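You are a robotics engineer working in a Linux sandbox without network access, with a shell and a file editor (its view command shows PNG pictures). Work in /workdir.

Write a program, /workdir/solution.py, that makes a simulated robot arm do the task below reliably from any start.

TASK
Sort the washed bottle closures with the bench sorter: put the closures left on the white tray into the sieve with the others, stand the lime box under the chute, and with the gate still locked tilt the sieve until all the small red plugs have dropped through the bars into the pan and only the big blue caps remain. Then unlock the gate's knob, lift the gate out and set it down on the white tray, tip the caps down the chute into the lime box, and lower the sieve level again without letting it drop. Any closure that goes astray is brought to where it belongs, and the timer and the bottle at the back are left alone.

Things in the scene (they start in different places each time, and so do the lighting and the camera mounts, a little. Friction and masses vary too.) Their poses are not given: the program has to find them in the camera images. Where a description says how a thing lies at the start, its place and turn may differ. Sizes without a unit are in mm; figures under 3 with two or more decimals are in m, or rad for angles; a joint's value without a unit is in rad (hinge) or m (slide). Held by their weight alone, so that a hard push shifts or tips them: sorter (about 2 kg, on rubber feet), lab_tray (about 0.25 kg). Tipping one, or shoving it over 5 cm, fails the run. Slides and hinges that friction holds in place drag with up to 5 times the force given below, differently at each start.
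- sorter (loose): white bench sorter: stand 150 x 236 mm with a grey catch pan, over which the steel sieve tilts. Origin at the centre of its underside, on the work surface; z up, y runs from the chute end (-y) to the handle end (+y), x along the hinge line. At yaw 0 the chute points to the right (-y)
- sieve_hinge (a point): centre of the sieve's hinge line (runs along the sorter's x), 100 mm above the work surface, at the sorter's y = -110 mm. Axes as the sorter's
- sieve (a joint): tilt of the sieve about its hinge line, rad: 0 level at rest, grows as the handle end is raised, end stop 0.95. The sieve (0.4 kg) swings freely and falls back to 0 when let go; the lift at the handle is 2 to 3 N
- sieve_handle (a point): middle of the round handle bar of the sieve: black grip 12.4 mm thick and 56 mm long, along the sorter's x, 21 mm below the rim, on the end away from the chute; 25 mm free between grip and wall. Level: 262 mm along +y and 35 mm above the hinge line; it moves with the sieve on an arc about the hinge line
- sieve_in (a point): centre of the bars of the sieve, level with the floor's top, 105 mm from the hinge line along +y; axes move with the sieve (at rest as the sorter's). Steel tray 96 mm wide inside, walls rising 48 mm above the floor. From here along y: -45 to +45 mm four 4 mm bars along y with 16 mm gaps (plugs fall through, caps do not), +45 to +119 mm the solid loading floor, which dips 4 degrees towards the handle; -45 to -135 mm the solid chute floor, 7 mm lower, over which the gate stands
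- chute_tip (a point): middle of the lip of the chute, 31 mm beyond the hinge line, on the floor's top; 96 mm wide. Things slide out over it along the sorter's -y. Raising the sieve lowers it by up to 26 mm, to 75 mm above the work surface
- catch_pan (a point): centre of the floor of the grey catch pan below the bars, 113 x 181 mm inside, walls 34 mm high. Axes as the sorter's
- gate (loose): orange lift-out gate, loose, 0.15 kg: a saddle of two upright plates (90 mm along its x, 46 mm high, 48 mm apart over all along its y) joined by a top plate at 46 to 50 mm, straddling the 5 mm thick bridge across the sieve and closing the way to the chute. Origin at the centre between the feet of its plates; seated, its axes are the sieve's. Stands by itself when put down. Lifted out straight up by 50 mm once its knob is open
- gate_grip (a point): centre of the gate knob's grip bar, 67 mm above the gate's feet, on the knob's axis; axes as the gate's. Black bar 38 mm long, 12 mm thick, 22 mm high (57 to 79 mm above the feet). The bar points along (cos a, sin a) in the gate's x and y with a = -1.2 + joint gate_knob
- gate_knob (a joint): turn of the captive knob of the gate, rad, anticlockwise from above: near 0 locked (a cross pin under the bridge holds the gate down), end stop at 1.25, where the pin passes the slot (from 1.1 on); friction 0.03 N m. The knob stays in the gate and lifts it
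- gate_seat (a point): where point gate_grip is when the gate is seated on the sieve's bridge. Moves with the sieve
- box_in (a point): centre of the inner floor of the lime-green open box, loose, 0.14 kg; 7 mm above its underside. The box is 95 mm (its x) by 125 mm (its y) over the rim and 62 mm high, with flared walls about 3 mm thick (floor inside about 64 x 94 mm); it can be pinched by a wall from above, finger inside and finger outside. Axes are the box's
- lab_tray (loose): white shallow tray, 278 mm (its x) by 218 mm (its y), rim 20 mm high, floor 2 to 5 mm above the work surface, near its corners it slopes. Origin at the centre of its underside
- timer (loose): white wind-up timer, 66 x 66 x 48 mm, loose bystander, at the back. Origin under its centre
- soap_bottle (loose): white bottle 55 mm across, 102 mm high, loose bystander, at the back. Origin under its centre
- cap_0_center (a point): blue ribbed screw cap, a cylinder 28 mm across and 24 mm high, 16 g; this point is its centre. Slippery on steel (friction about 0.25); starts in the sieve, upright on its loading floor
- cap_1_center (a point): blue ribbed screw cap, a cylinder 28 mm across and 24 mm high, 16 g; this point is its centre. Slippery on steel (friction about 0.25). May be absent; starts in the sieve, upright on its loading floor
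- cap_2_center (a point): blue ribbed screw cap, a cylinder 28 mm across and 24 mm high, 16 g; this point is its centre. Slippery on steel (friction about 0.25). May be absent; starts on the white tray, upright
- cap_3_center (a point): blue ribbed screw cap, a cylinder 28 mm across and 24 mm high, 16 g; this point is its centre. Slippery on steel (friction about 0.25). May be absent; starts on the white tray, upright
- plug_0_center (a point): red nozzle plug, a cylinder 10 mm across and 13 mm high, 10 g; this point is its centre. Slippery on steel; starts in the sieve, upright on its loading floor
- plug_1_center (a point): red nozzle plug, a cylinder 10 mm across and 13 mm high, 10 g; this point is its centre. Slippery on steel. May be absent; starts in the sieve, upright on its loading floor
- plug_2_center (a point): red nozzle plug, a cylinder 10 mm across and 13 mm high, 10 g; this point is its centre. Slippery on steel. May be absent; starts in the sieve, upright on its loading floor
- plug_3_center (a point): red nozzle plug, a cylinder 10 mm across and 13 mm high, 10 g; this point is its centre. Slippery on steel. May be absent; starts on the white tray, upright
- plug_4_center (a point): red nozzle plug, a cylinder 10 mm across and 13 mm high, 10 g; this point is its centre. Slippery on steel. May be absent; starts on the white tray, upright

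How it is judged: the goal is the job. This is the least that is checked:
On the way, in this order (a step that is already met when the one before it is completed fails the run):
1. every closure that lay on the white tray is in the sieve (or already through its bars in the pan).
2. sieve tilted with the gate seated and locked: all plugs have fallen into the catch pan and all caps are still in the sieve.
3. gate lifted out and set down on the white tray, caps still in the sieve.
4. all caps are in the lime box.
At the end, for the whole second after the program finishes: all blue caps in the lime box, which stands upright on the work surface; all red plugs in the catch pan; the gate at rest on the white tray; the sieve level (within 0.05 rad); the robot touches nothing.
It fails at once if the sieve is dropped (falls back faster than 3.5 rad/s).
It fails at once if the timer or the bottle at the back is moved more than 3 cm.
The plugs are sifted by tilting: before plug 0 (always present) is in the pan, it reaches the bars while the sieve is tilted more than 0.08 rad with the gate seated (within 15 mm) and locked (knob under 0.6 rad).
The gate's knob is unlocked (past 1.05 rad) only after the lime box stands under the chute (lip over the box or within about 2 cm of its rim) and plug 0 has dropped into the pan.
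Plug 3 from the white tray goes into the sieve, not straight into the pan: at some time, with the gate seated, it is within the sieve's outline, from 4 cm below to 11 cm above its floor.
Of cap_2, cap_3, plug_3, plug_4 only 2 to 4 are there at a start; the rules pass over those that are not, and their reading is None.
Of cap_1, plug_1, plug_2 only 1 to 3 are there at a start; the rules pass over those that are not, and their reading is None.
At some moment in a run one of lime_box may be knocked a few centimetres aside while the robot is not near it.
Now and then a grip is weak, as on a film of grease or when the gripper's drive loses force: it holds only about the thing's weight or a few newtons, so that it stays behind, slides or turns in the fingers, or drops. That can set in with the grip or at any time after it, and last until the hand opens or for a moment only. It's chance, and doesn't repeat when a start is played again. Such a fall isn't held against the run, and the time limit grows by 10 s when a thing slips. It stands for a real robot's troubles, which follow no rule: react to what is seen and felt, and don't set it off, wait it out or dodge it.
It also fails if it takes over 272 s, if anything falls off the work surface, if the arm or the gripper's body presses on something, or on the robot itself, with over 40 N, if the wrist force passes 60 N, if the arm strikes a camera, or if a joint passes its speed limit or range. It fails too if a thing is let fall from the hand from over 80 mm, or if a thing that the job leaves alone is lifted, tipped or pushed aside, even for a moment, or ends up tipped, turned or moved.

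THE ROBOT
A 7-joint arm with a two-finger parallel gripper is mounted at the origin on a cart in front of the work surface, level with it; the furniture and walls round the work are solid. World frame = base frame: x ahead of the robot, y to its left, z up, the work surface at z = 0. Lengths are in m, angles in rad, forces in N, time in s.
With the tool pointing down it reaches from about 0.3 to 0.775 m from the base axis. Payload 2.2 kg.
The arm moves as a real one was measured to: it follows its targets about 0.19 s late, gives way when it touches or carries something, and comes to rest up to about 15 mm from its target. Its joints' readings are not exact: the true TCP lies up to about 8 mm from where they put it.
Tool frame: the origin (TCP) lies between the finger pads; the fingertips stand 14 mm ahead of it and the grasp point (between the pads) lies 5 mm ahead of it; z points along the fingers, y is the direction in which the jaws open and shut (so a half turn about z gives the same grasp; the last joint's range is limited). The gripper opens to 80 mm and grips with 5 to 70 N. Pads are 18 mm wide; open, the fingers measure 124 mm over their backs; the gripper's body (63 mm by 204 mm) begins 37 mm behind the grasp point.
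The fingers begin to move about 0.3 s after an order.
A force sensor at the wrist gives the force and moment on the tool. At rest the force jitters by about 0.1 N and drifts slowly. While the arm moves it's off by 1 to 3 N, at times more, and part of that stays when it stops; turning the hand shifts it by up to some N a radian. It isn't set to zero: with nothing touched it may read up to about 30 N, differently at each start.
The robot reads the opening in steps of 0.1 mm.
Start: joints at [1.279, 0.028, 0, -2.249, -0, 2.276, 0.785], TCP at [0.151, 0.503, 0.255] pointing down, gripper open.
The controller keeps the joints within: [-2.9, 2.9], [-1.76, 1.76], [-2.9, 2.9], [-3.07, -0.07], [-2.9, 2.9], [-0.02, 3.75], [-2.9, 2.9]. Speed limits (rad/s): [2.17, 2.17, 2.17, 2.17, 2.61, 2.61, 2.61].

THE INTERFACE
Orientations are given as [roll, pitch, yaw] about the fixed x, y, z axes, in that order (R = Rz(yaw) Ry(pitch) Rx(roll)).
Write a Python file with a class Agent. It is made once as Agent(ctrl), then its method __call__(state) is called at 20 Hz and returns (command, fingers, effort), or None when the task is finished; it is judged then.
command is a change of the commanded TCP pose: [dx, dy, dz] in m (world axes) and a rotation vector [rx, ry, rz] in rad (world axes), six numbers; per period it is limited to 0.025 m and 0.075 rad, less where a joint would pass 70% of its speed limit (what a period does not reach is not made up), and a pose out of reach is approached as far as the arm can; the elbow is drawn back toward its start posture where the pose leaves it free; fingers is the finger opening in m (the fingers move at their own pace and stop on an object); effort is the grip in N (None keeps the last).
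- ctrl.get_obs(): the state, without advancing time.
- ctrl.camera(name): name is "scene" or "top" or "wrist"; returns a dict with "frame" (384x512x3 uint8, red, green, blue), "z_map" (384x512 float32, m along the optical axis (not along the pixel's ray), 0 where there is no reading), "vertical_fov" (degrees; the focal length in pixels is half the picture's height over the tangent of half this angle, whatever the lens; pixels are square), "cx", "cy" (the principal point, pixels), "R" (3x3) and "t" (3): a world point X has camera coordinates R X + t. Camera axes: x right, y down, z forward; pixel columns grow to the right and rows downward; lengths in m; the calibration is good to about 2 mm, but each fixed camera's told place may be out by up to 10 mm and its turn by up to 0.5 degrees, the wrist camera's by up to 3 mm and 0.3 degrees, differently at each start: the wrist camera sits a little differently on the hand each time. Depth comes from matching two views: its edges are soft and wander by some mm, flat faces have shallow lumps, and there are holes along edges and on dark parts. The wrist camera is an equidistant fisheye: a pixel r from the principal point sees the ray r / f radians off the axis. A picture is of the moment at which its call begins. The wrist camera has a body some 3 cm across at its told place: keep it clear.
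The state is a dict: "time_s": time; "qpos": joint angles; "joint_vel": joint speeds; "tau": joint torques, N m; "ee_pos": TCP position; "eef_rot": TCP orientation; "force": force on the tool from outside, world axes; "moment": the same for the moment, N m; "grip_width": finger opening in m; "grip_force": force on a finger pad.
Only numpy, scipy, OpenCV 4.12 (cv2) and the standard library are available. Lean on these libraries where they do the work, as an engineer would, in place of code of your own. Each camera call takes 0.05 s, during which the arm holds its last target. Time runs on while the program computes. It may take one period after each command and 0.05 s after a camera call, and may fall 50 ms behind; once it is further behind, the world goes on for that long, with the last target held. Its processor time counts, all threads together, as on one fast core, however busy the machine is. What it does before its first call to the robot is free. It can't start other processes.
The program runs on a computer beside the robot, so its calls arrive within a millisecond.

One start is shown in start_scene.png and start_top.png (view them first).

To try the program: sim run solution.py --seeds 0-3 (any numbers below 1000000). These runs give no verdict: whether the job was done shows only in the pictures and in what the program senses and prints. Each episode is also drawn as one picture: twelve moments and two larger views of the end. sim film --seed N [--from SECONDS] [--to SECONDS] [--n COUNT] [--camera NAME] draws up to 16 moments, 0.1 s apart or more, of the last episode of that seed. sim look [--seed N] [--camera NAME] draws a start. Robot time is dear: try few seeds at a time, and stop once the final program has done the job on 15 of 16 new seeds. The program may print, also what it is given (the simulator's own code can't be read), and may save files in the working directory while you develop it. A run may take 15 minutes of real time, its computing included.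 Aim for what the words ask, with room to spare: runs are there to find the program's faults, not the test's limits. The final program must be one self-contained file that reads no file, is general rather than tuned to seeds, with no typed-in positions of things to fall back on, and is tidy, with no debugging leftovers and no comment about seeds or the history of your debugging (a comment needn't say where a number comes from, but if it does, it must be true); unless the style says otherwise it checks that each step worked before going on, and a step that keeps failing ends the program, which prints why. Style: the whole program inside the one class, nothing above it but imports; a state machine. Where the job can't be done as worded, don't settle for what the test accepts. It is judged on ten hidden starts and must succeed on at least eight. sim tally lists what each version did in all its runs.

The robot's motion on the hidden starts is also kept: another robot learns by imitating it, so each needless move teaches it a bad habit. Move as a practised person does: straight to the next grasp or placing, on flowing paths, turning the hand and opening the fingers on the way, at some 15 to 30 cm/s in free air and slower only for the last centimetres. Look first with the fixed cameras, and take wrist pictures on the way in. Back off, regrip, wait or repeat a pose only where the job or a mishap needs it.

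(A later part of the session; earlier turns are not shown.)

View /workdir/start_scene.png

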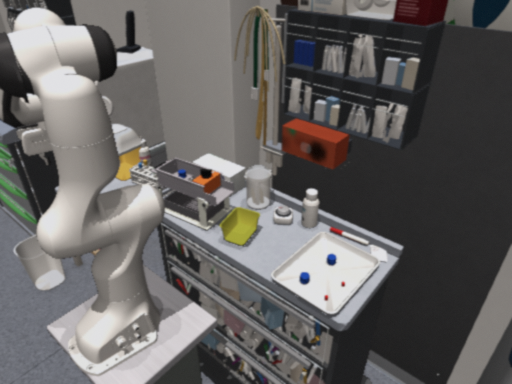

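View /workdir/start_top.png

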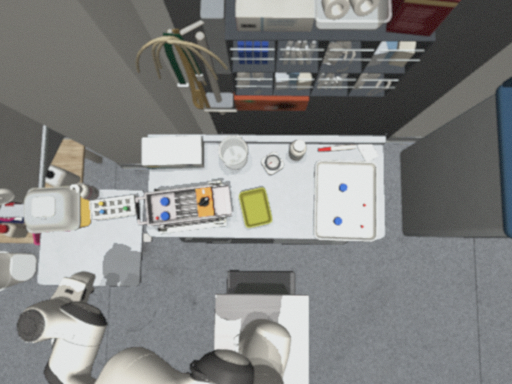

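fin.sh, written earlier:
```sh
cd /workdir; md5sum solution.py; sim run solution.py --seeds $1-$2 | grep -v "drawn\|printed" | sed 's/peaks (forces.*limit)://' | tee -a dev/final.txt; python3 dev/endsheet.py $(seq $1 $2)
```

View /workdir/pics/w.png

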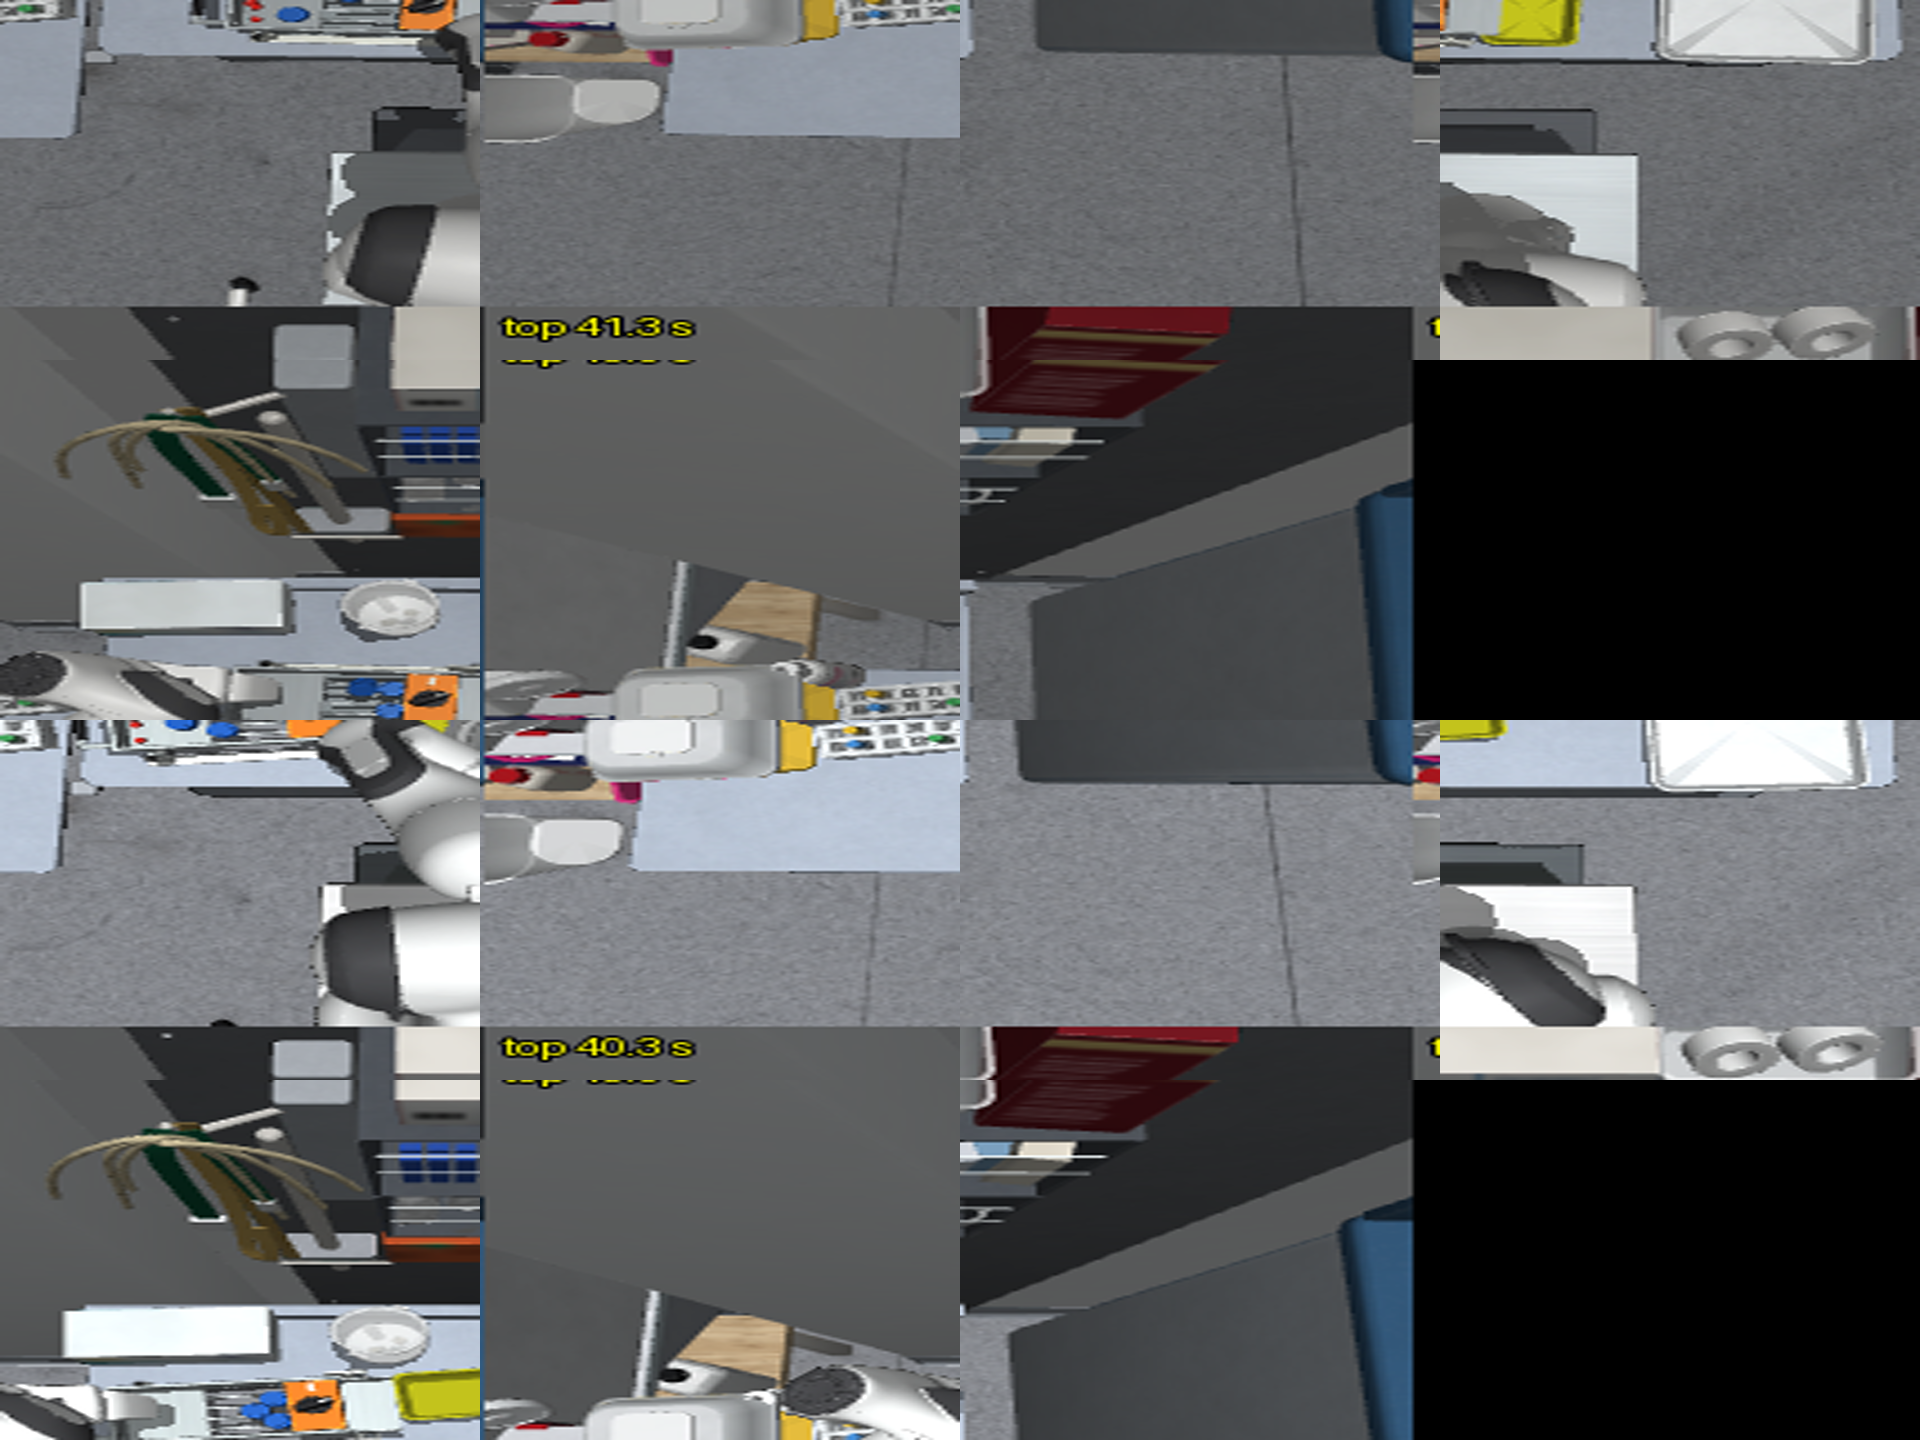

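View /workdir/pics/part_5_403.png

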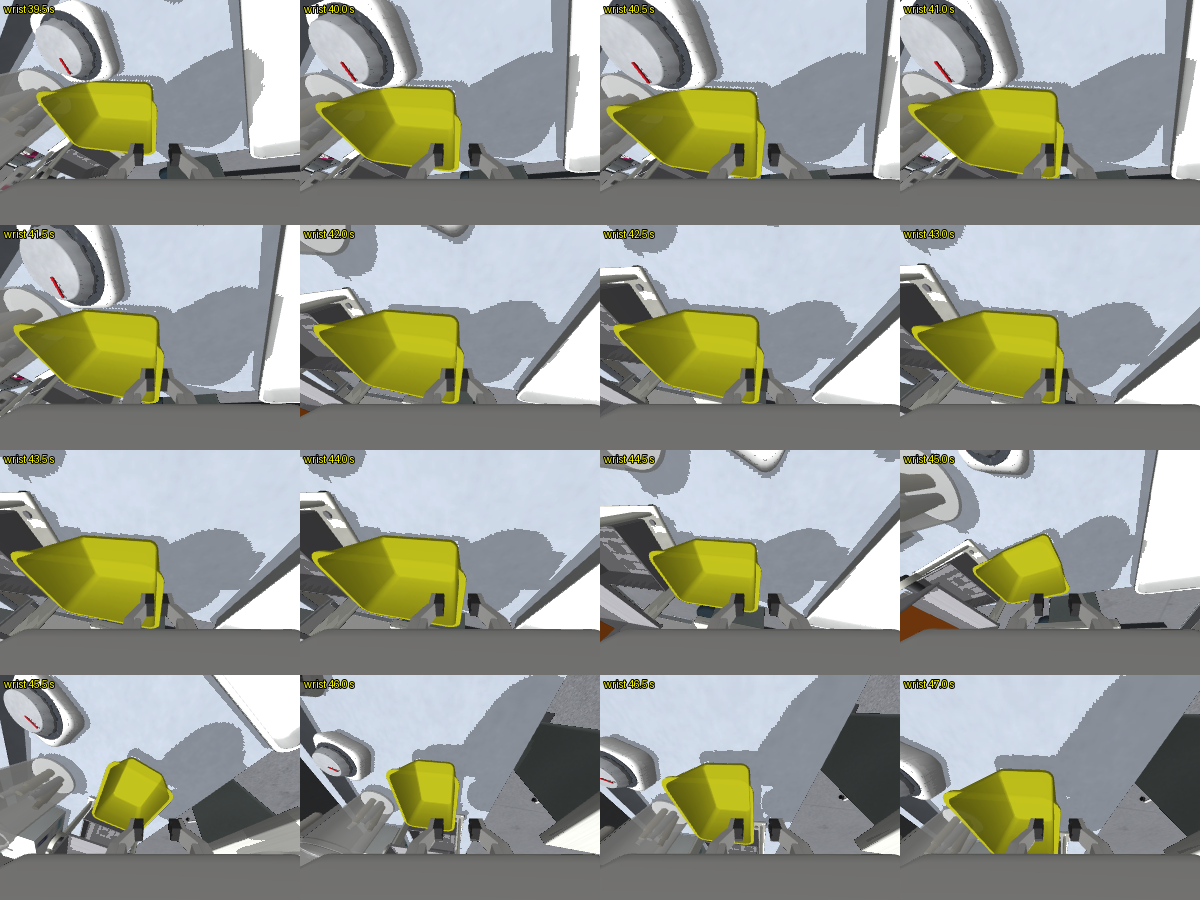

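```bash
cd /workdir; python3 -c "
import cv2,numpy as np,glob,os
R=[]
for s in(404,405):
    im=cv2.imread(max(glob.glob(f'pics/part_*_{s}.png'),key=os.path.getmtime)); h=im.shape[0]//3; w=im.shape[1]//3
    T=[cv2.resize(im[r*h+int(.36*h):r*h+int(.72*h),c*w+int(.33*w):c*w+int(.69*w)],(480,360),interpolation=cv2.INTER_CUBIC) for r in range(3) for c in range(3)]
    R+=[np.hstack(T[:4]),np.hstack(T[4:8])]
cv2.imwrite('pics/w.png',np.vstack(R))"; bash dev/fin.sh 408 411
```

View /workdir/pics/w.png

View /workdir/pics/e.png

```text
f35b58cfffc96850b863f1b34904eec2  solution.py
seed 408: ran (63.33 s, 0.12 s of it while the program computed)
   {'wrist_N': 6.47, 'joint_speed': 0.58}
    45.1 s: the box is not under the chute and is fetched again
    Done: the sieve is empty and level, the gate is on the tray, and no closure is seen astray.
seed 409: ran (67.42 s, 0.12 s of it while the program computed)
   {'wrist_N': 8.32, 'joint_speed': 0.49}
    Done: the sieve is empty and level, the gate is on the tray, and no closure is seen astray.
seed 410: ran (76.09 s, 0.14 s of it while the program computed)
   {'wrist_N': 6.0, 'joint_speed': 0.48}
    Done: the sieve is empty and level, the gate is on the tray, and no closure is seen astray.
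seed 411: ran (76.98 s, 0.13 s of it while the program computed)
   {'wrist_N': 6.65, 'joint_speed': 0.48}
    37.6 s, grip_handle: the box has moved from under the chute
    39.5 s: the box is not under the chute and is fetched again
    Done: the sieve is empty and level, the gate is on the tray, and no closure is seen astray.
4 run
```

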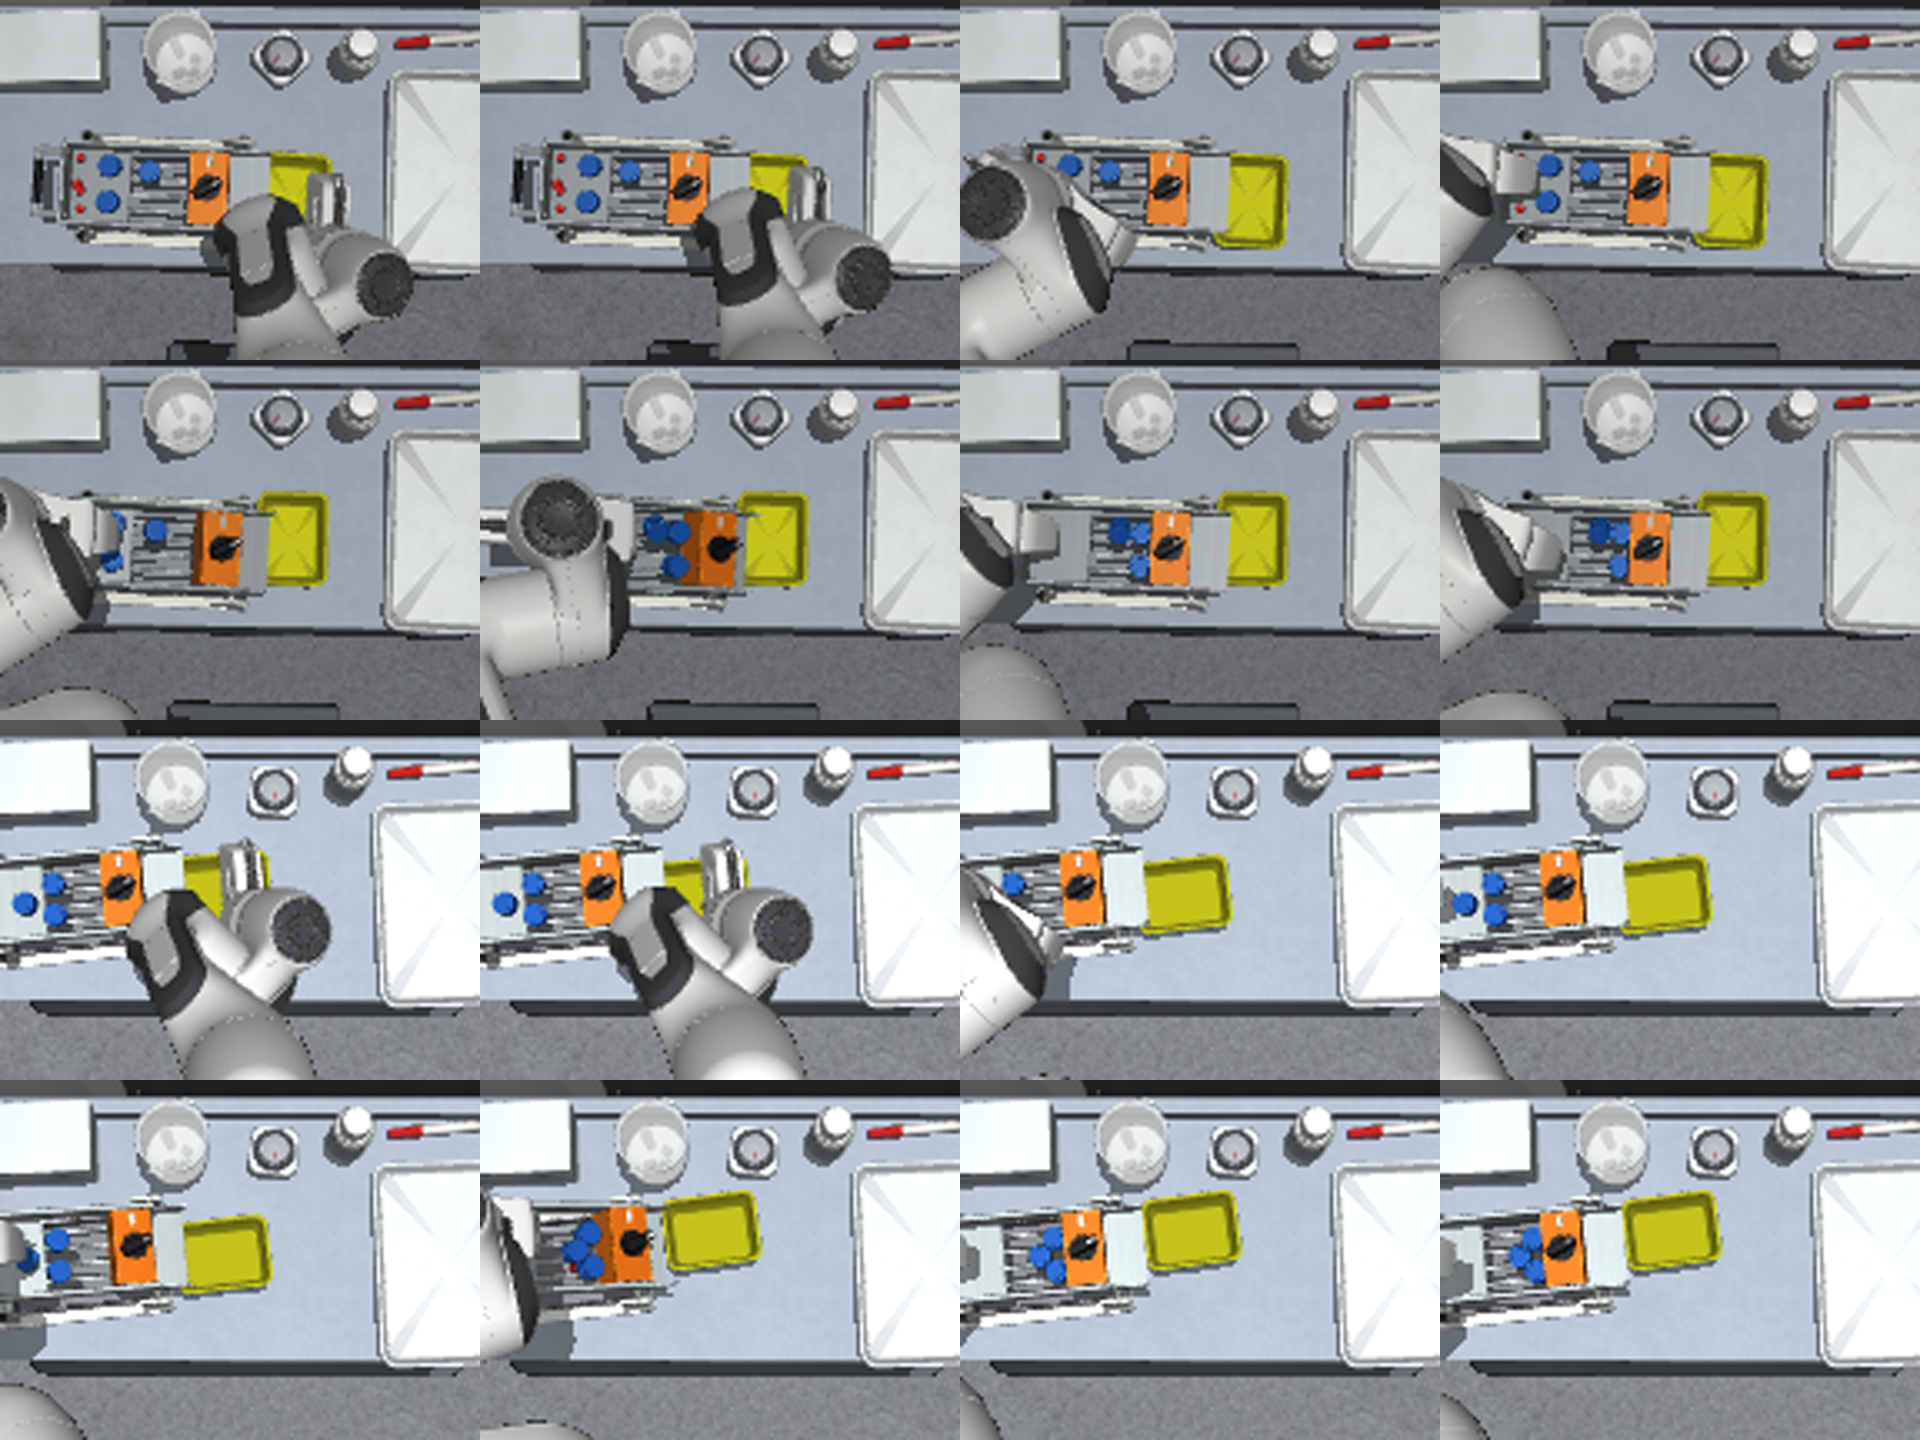

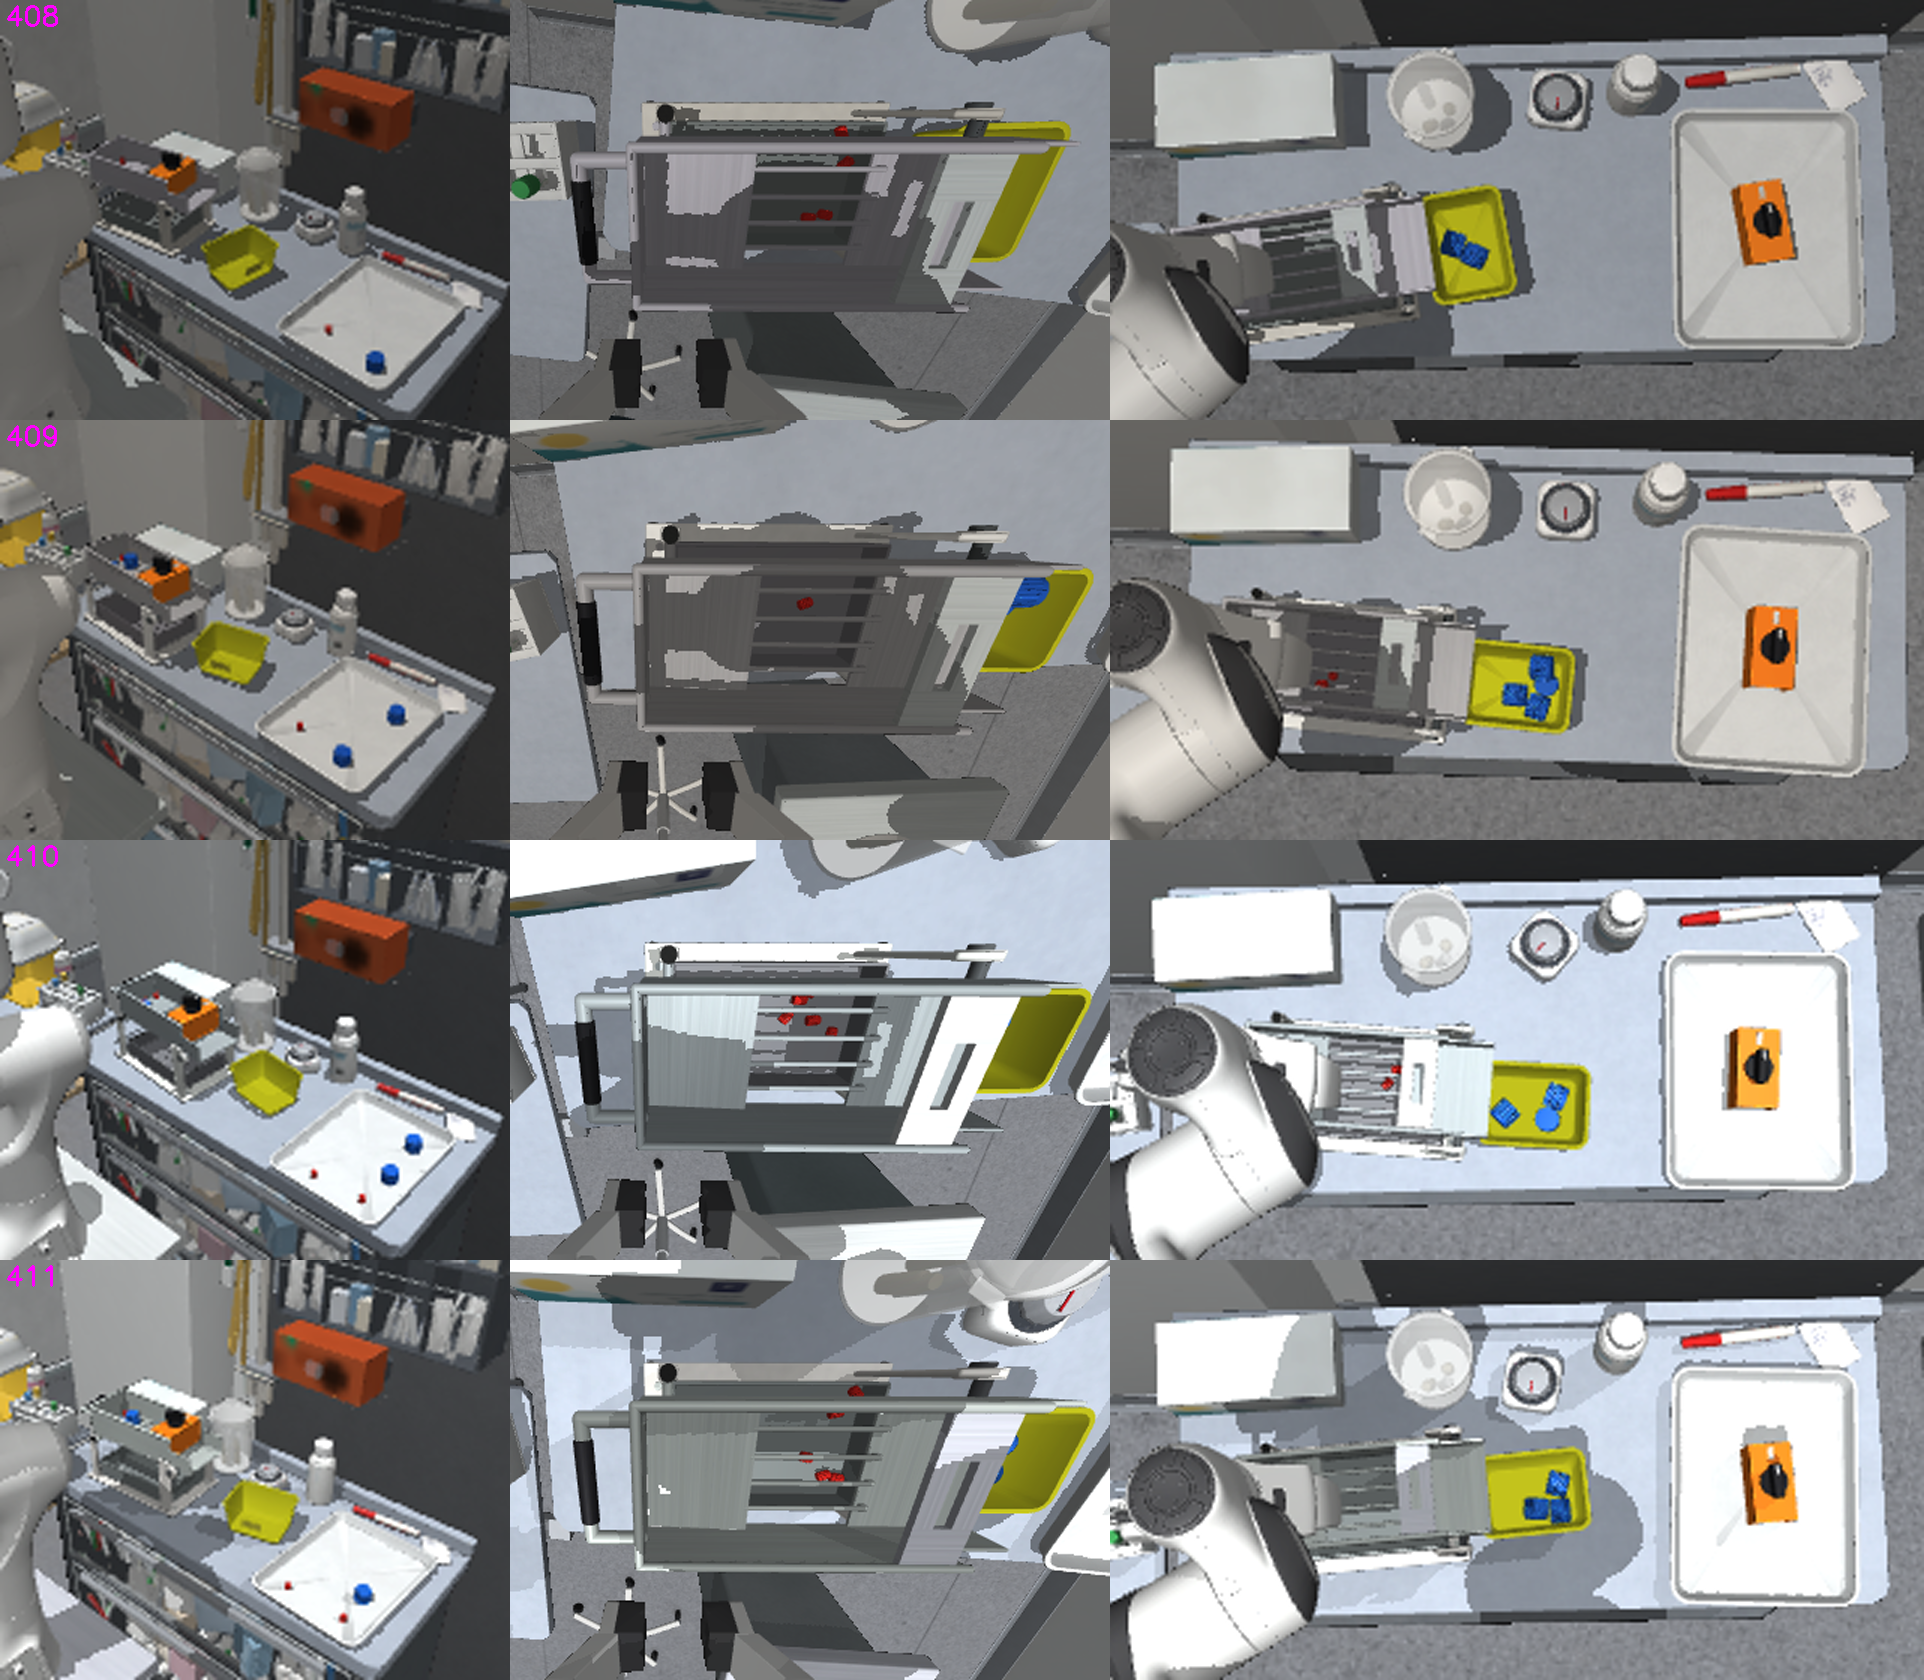

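```bash
cd /workdir; bash dev/fin.sh 412 415; sim tally | tail -12 | cut -c1-200
```

View /workdir/pics/e.png

```text
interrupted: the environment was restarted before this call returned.
```

```text
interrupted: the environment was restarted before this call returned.
```

Call bash:
```json
{"restart": true}
```

```bash
cd /workdir; md5sum solution.py; grep -A4 "^seed 41[2-5]" dev/final.txt; ls -la pics/film_*_41[2-5].png; pgrep -af "sim run" | head -3; timeout 30 sim tally | tail -6 | cut -c1-200
```

```text
f35b58cfffc96850b863f1b34904eec2  solution.py
version 15, dev/run.py: 12 runs, on seeds 13,24,30,34,66,71,101,203,301-302; peak wrist force 13 N, highest fall 141 mm, largest shift of a thing to be left alone 0 mm
version 16, solution.py: 4 runs, on seeds 200-203; peak wrist force 8 N, highest fall 133 mm, largest shift of a thing to be left alone 0 mm
version 17, dev/cap.py: 83 runs, on seeds 20-99,203,301-302; peak wrist force 0 N, highest fall 0 mm, largest shift of a thing to be left alone 0 mm
version 18, solution.py: 4 runs, on seeds 300-303; peak wrist force 9 N, highest fall 136 mm, largest shift of a thing to be left alone 0 mm
version 19, dev/f3.py: 1 runs, on seeds 301; peak wrist force 8 N, highest fall 154 mm, largest shift of a thing to be left alone 0 mm
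version 20, solution.py as it stands: 16 runs, on seeds 400-415; peak wrist force 8 N, highest fall 161 mm, largest shift of a thing to be left alone 2 mm
ls: cannot access 'pics/film_*_41[2-5].png': No such file or directory
```

```bash
cd /workdir; for s in 412 413 414 415; do timeout 20 sim film --seed $s --n 4 --camera top 2>&1 | tail -1; done; timeout 30 sim film --seed 403 --from 36 --to 45 --n 4 --camera top | tail -1
```

```text
picture: /workdir/pics/part_8_412.png
picture: /workdir/pics/part_9_413.png
picture: /workdir/pics/part_10_414.png
picture: /workdir/pics/part_11_415.png
picture: /workdir/pics/part_12_403.png
```

```bash
cd /workdir; python3 -c "
import cv2,numpy as np
R=[]
for f in('8_412','9_413','10_414','11_415','12_403'):
    im=cv2.imread(f'pics/part_{f}.png'); h=im.shape[0]//2; w=im.shape[1]//2; T=[]
    for r in(0,1):
        for c in(0,1):
            t=im[r*h:(r+1)*h,c*w:(c+1)*w]; z=cv2.resize(t[int(.35*h):int(.69*h),int(.27*w):int(.77*w)],(500,260),interpolation=cv2.INTER_CUBIC); z[:18,:90]=t[:18,:90]; cv2.putText(z,f[-3:],(440,20),0,.7,(255,0,255),2); T.append(z)
    R.append(np.hstack(T))
cv2.imwrite('pics/w.png',np.vstack(R))"
```

View /workdir/pics/w.png

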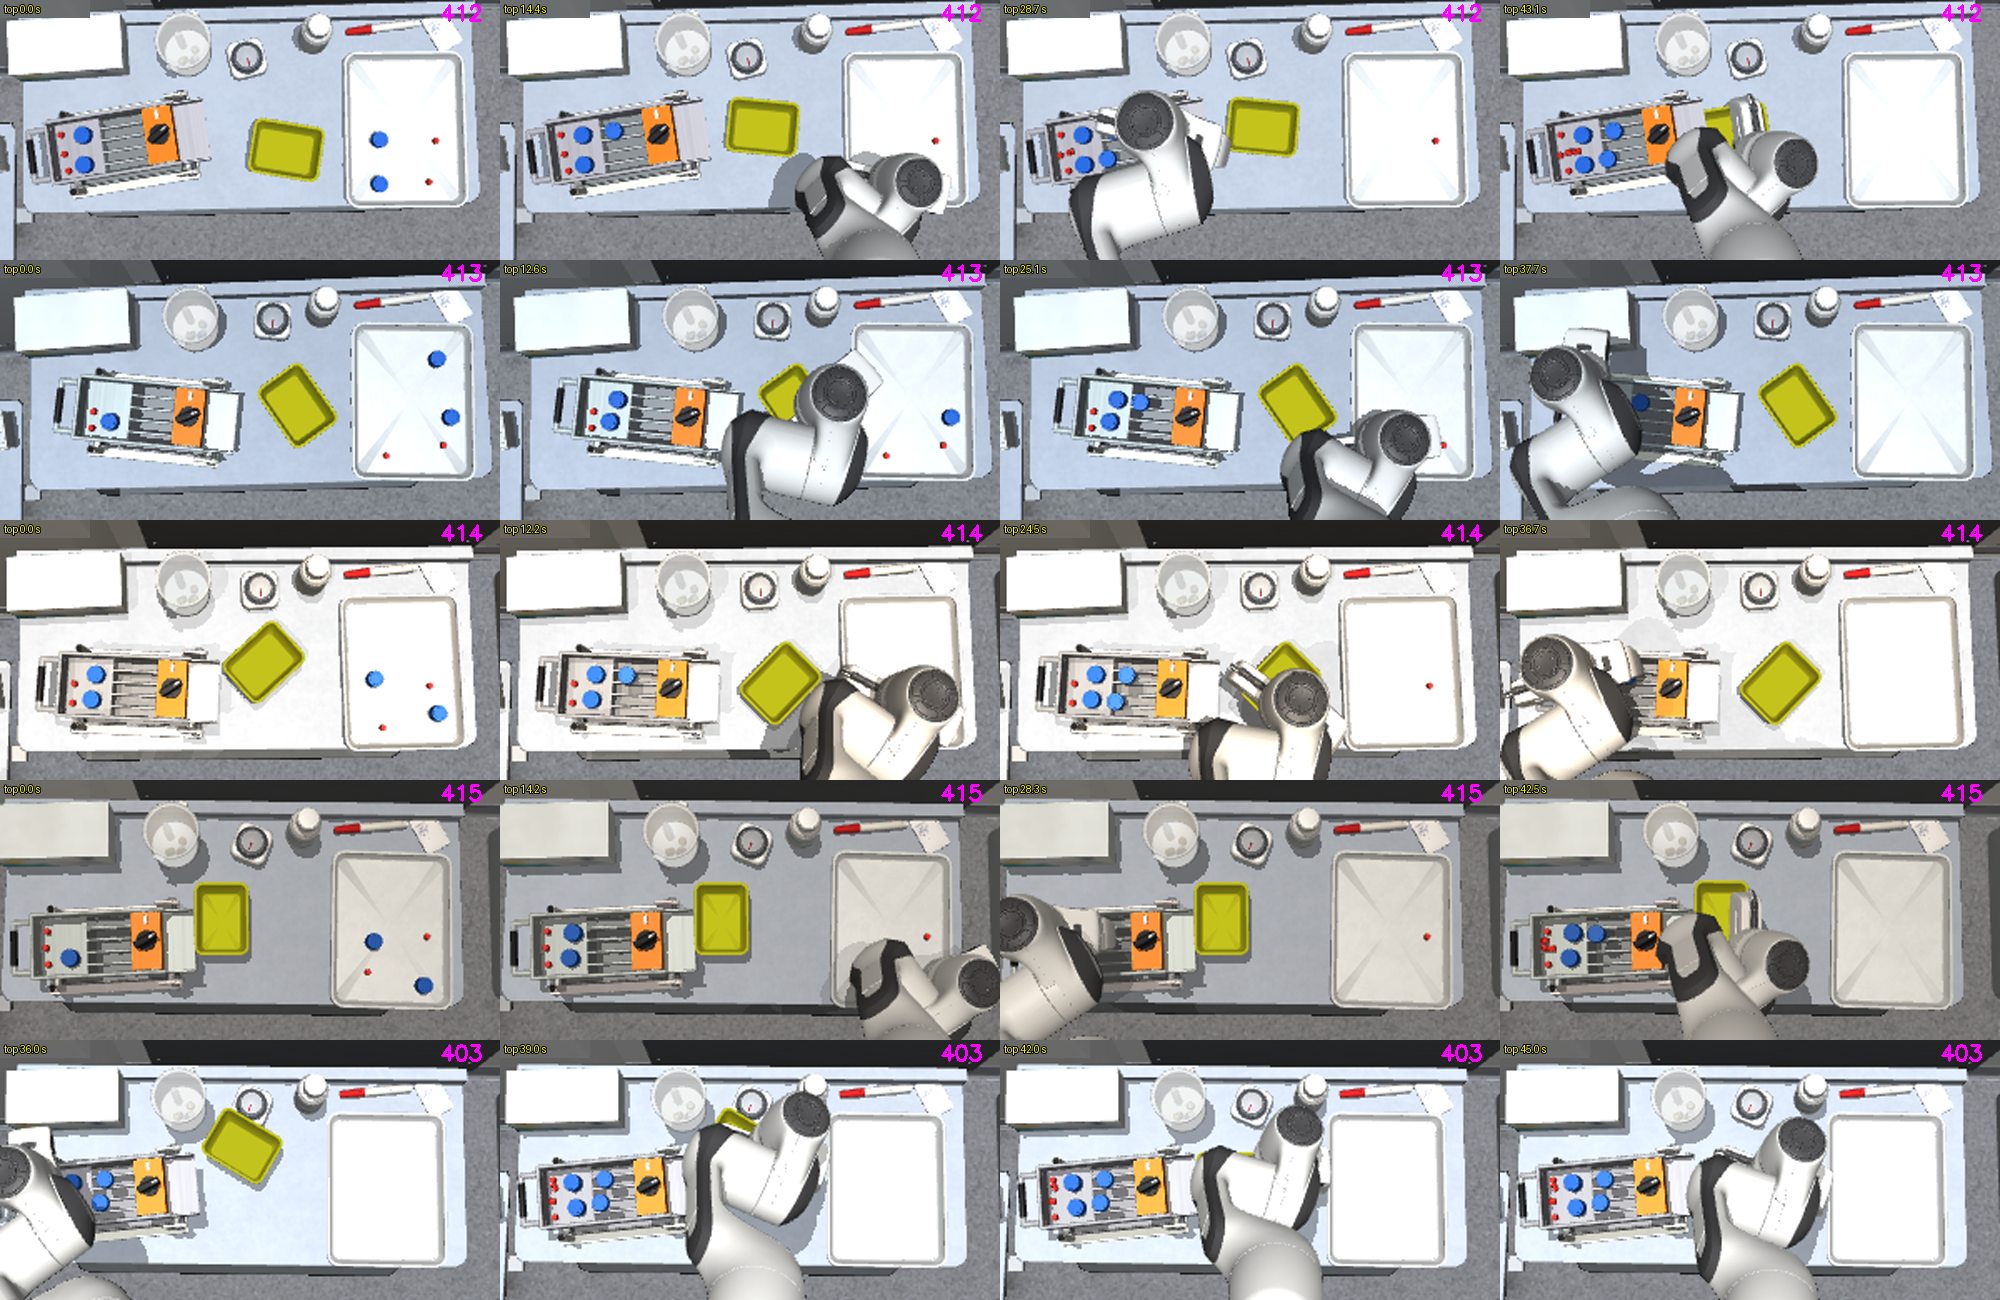

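```bash
cd /workdir; timeout 480 bash dev/fin.sh 412 415; timeout 20 sim tally | tail -1 | cut -c1-200; grep -niE "seed|debug|pickle|open\(|todo" solution.py; head -9 solution.py; wc -l solution.py
```

View /workdir/pics/e.png

```text
f35b58cfffc96850b863f1b34904eec2  solution.py
seed 412: ran (85.27 s, 0.07 s of it while the program computed)
   {'wrist_N': 7.13, 'joint_speed': 0.49}
    32.5 s, place_closure: the grip on the plug is weak
    32.8 s, recover: the plug slipped out of the fingers
    45.2 s, place_box: the grip on the box is weak
    49.0 s: the box is not under the chute and is fetched again
    Done: the sieve is empty and level, the gate is on the tray, and no closure is seen astray.
seed 413: ran (75.78 s, 0.07 s of it while the program computed)
   {'wrist_N': 6.12, 'joint_speed': 0.49}
    Done: the sieve is empty and level, the gate is on the tray, and no closure is seen astray.
seed 414: ran (74.73 s, 0.07 s of it while the program computed)
   {'wrist_N': 7.62, 'joint_speed': 0.48}
    Done: the sieve is empty and level, the gate is on the tray, and no closure is seen astray.
seed 415: ran (84.92 s, 0.07 s of it while the program computed)
   {'wrist_N': 8.06, 'joint_speed': 0.63}
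    45.7 s, grip_handle: the box has moved from under the chute
    47.6 s: the box is not under the chute and is fetched again
    Done: the sieve is empty and level, the gate is on the tray, and no closure is seen astray.
4 run
version 20, solution.py as it stands: 20 runs, on seeds 400-415; peak wrist force 8 N, highest fall 161 mm, largest shift of a thing to be left alone 2 mm
from collections import Counter, deque
from itertools import product
from types import SimpleNamespace

import cv2
import numpy as np
from scipy.optimize import least_squares
from scipy.spatial.transform import Rotation

1364 solution.py
```

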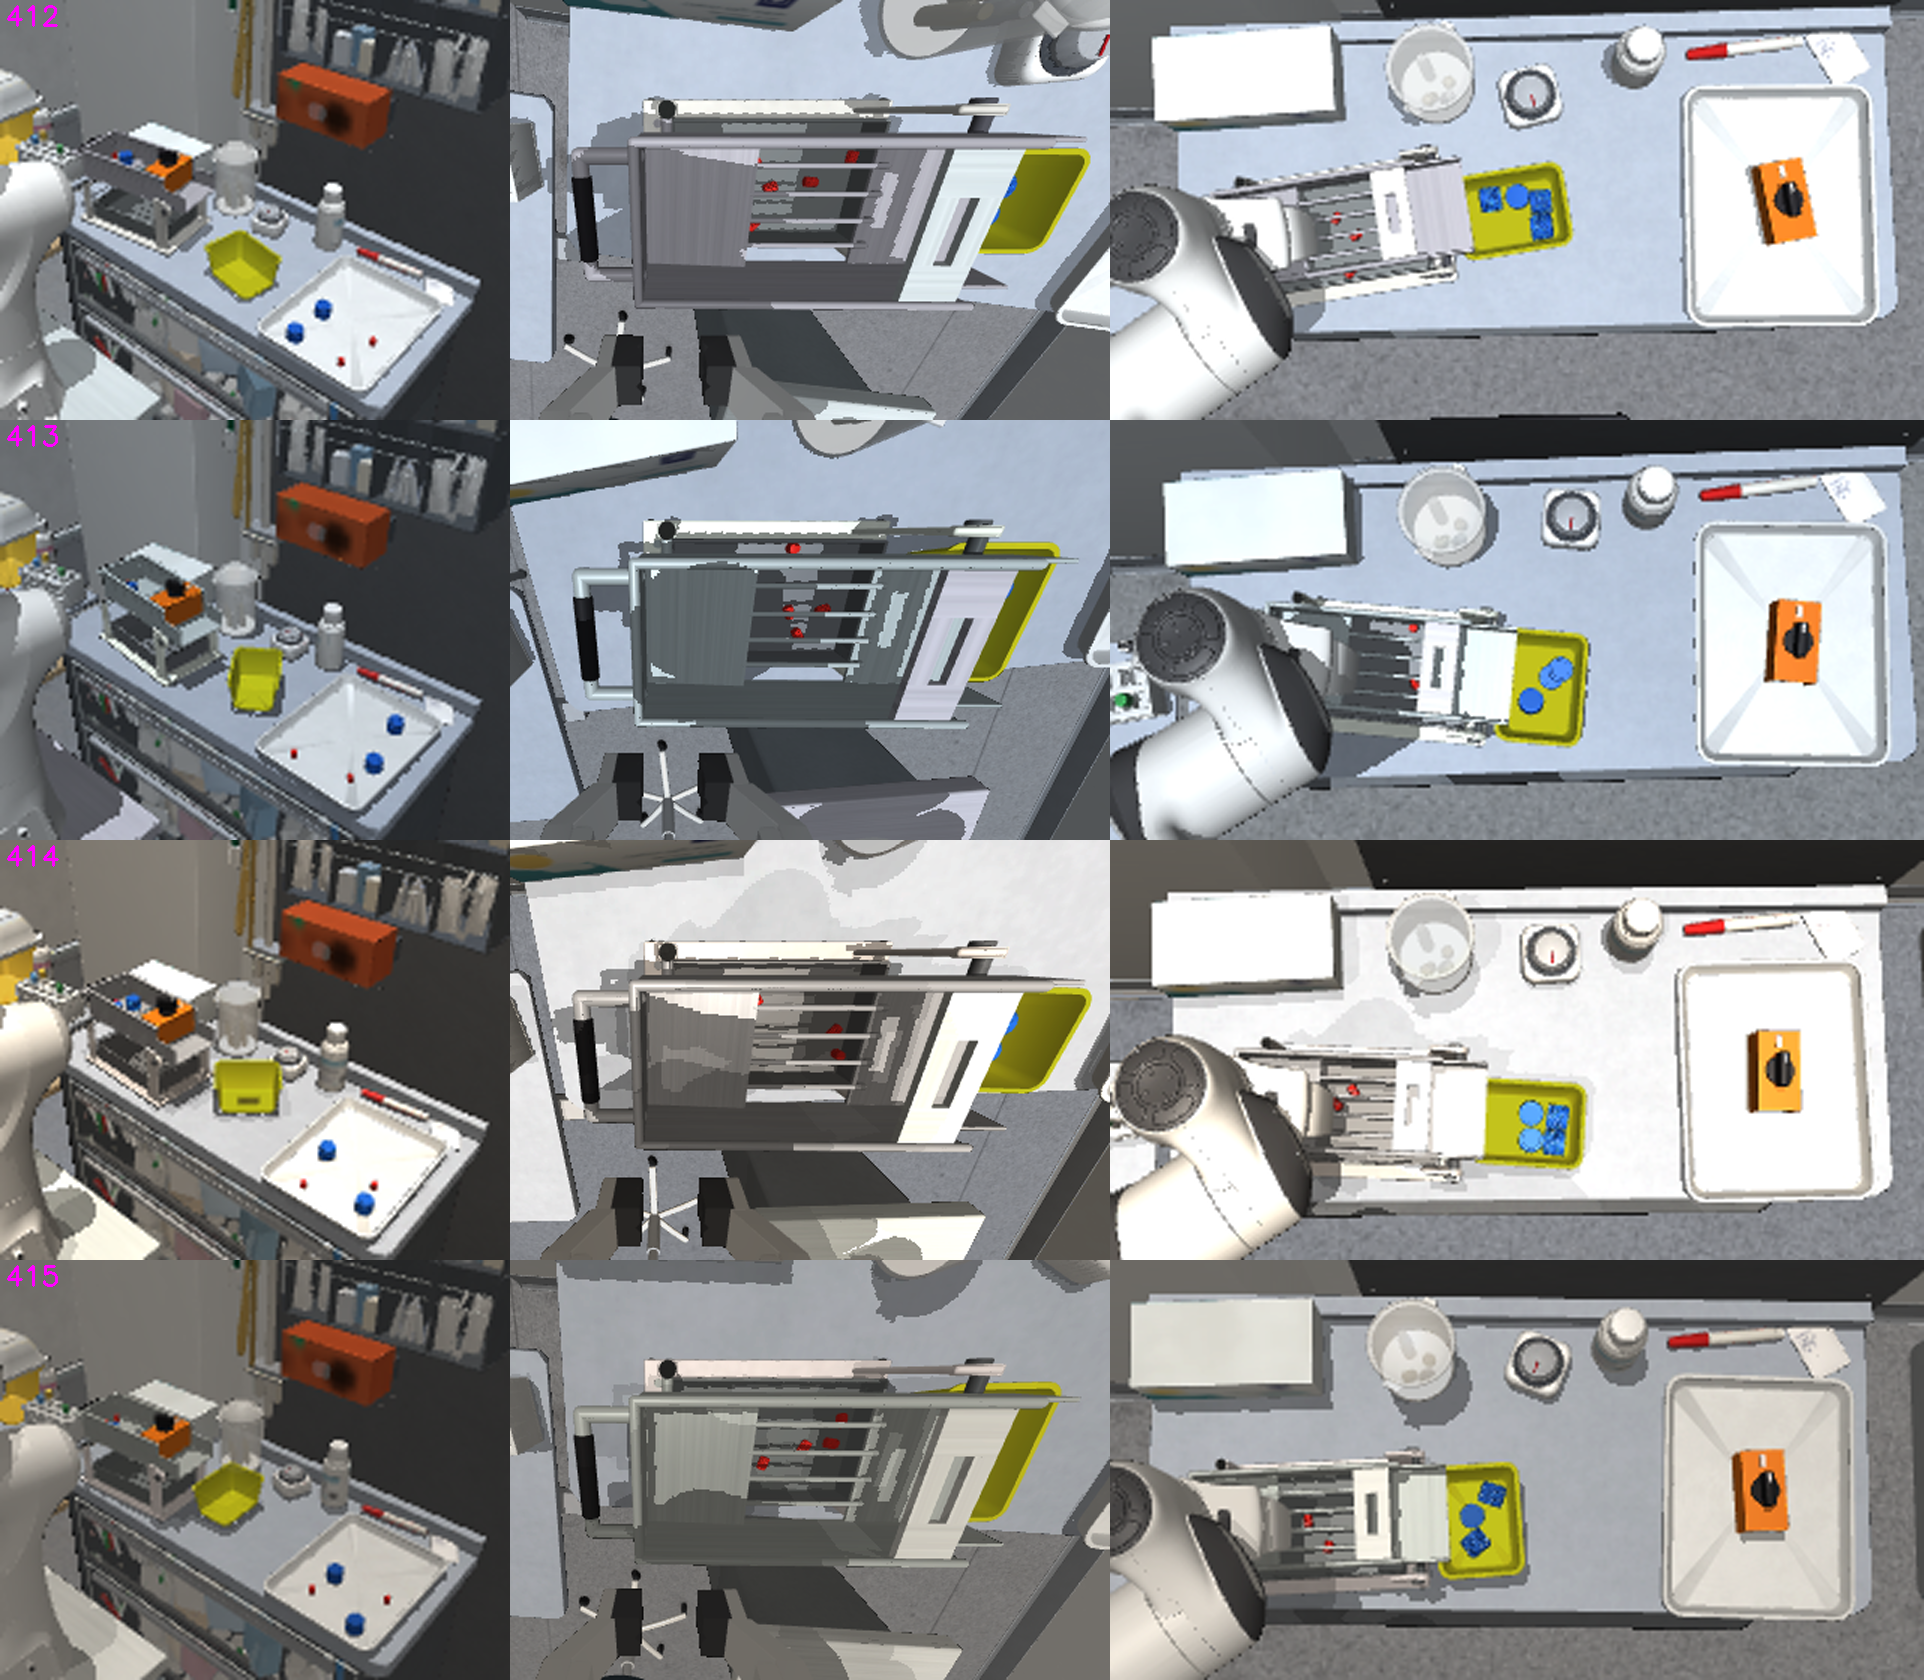

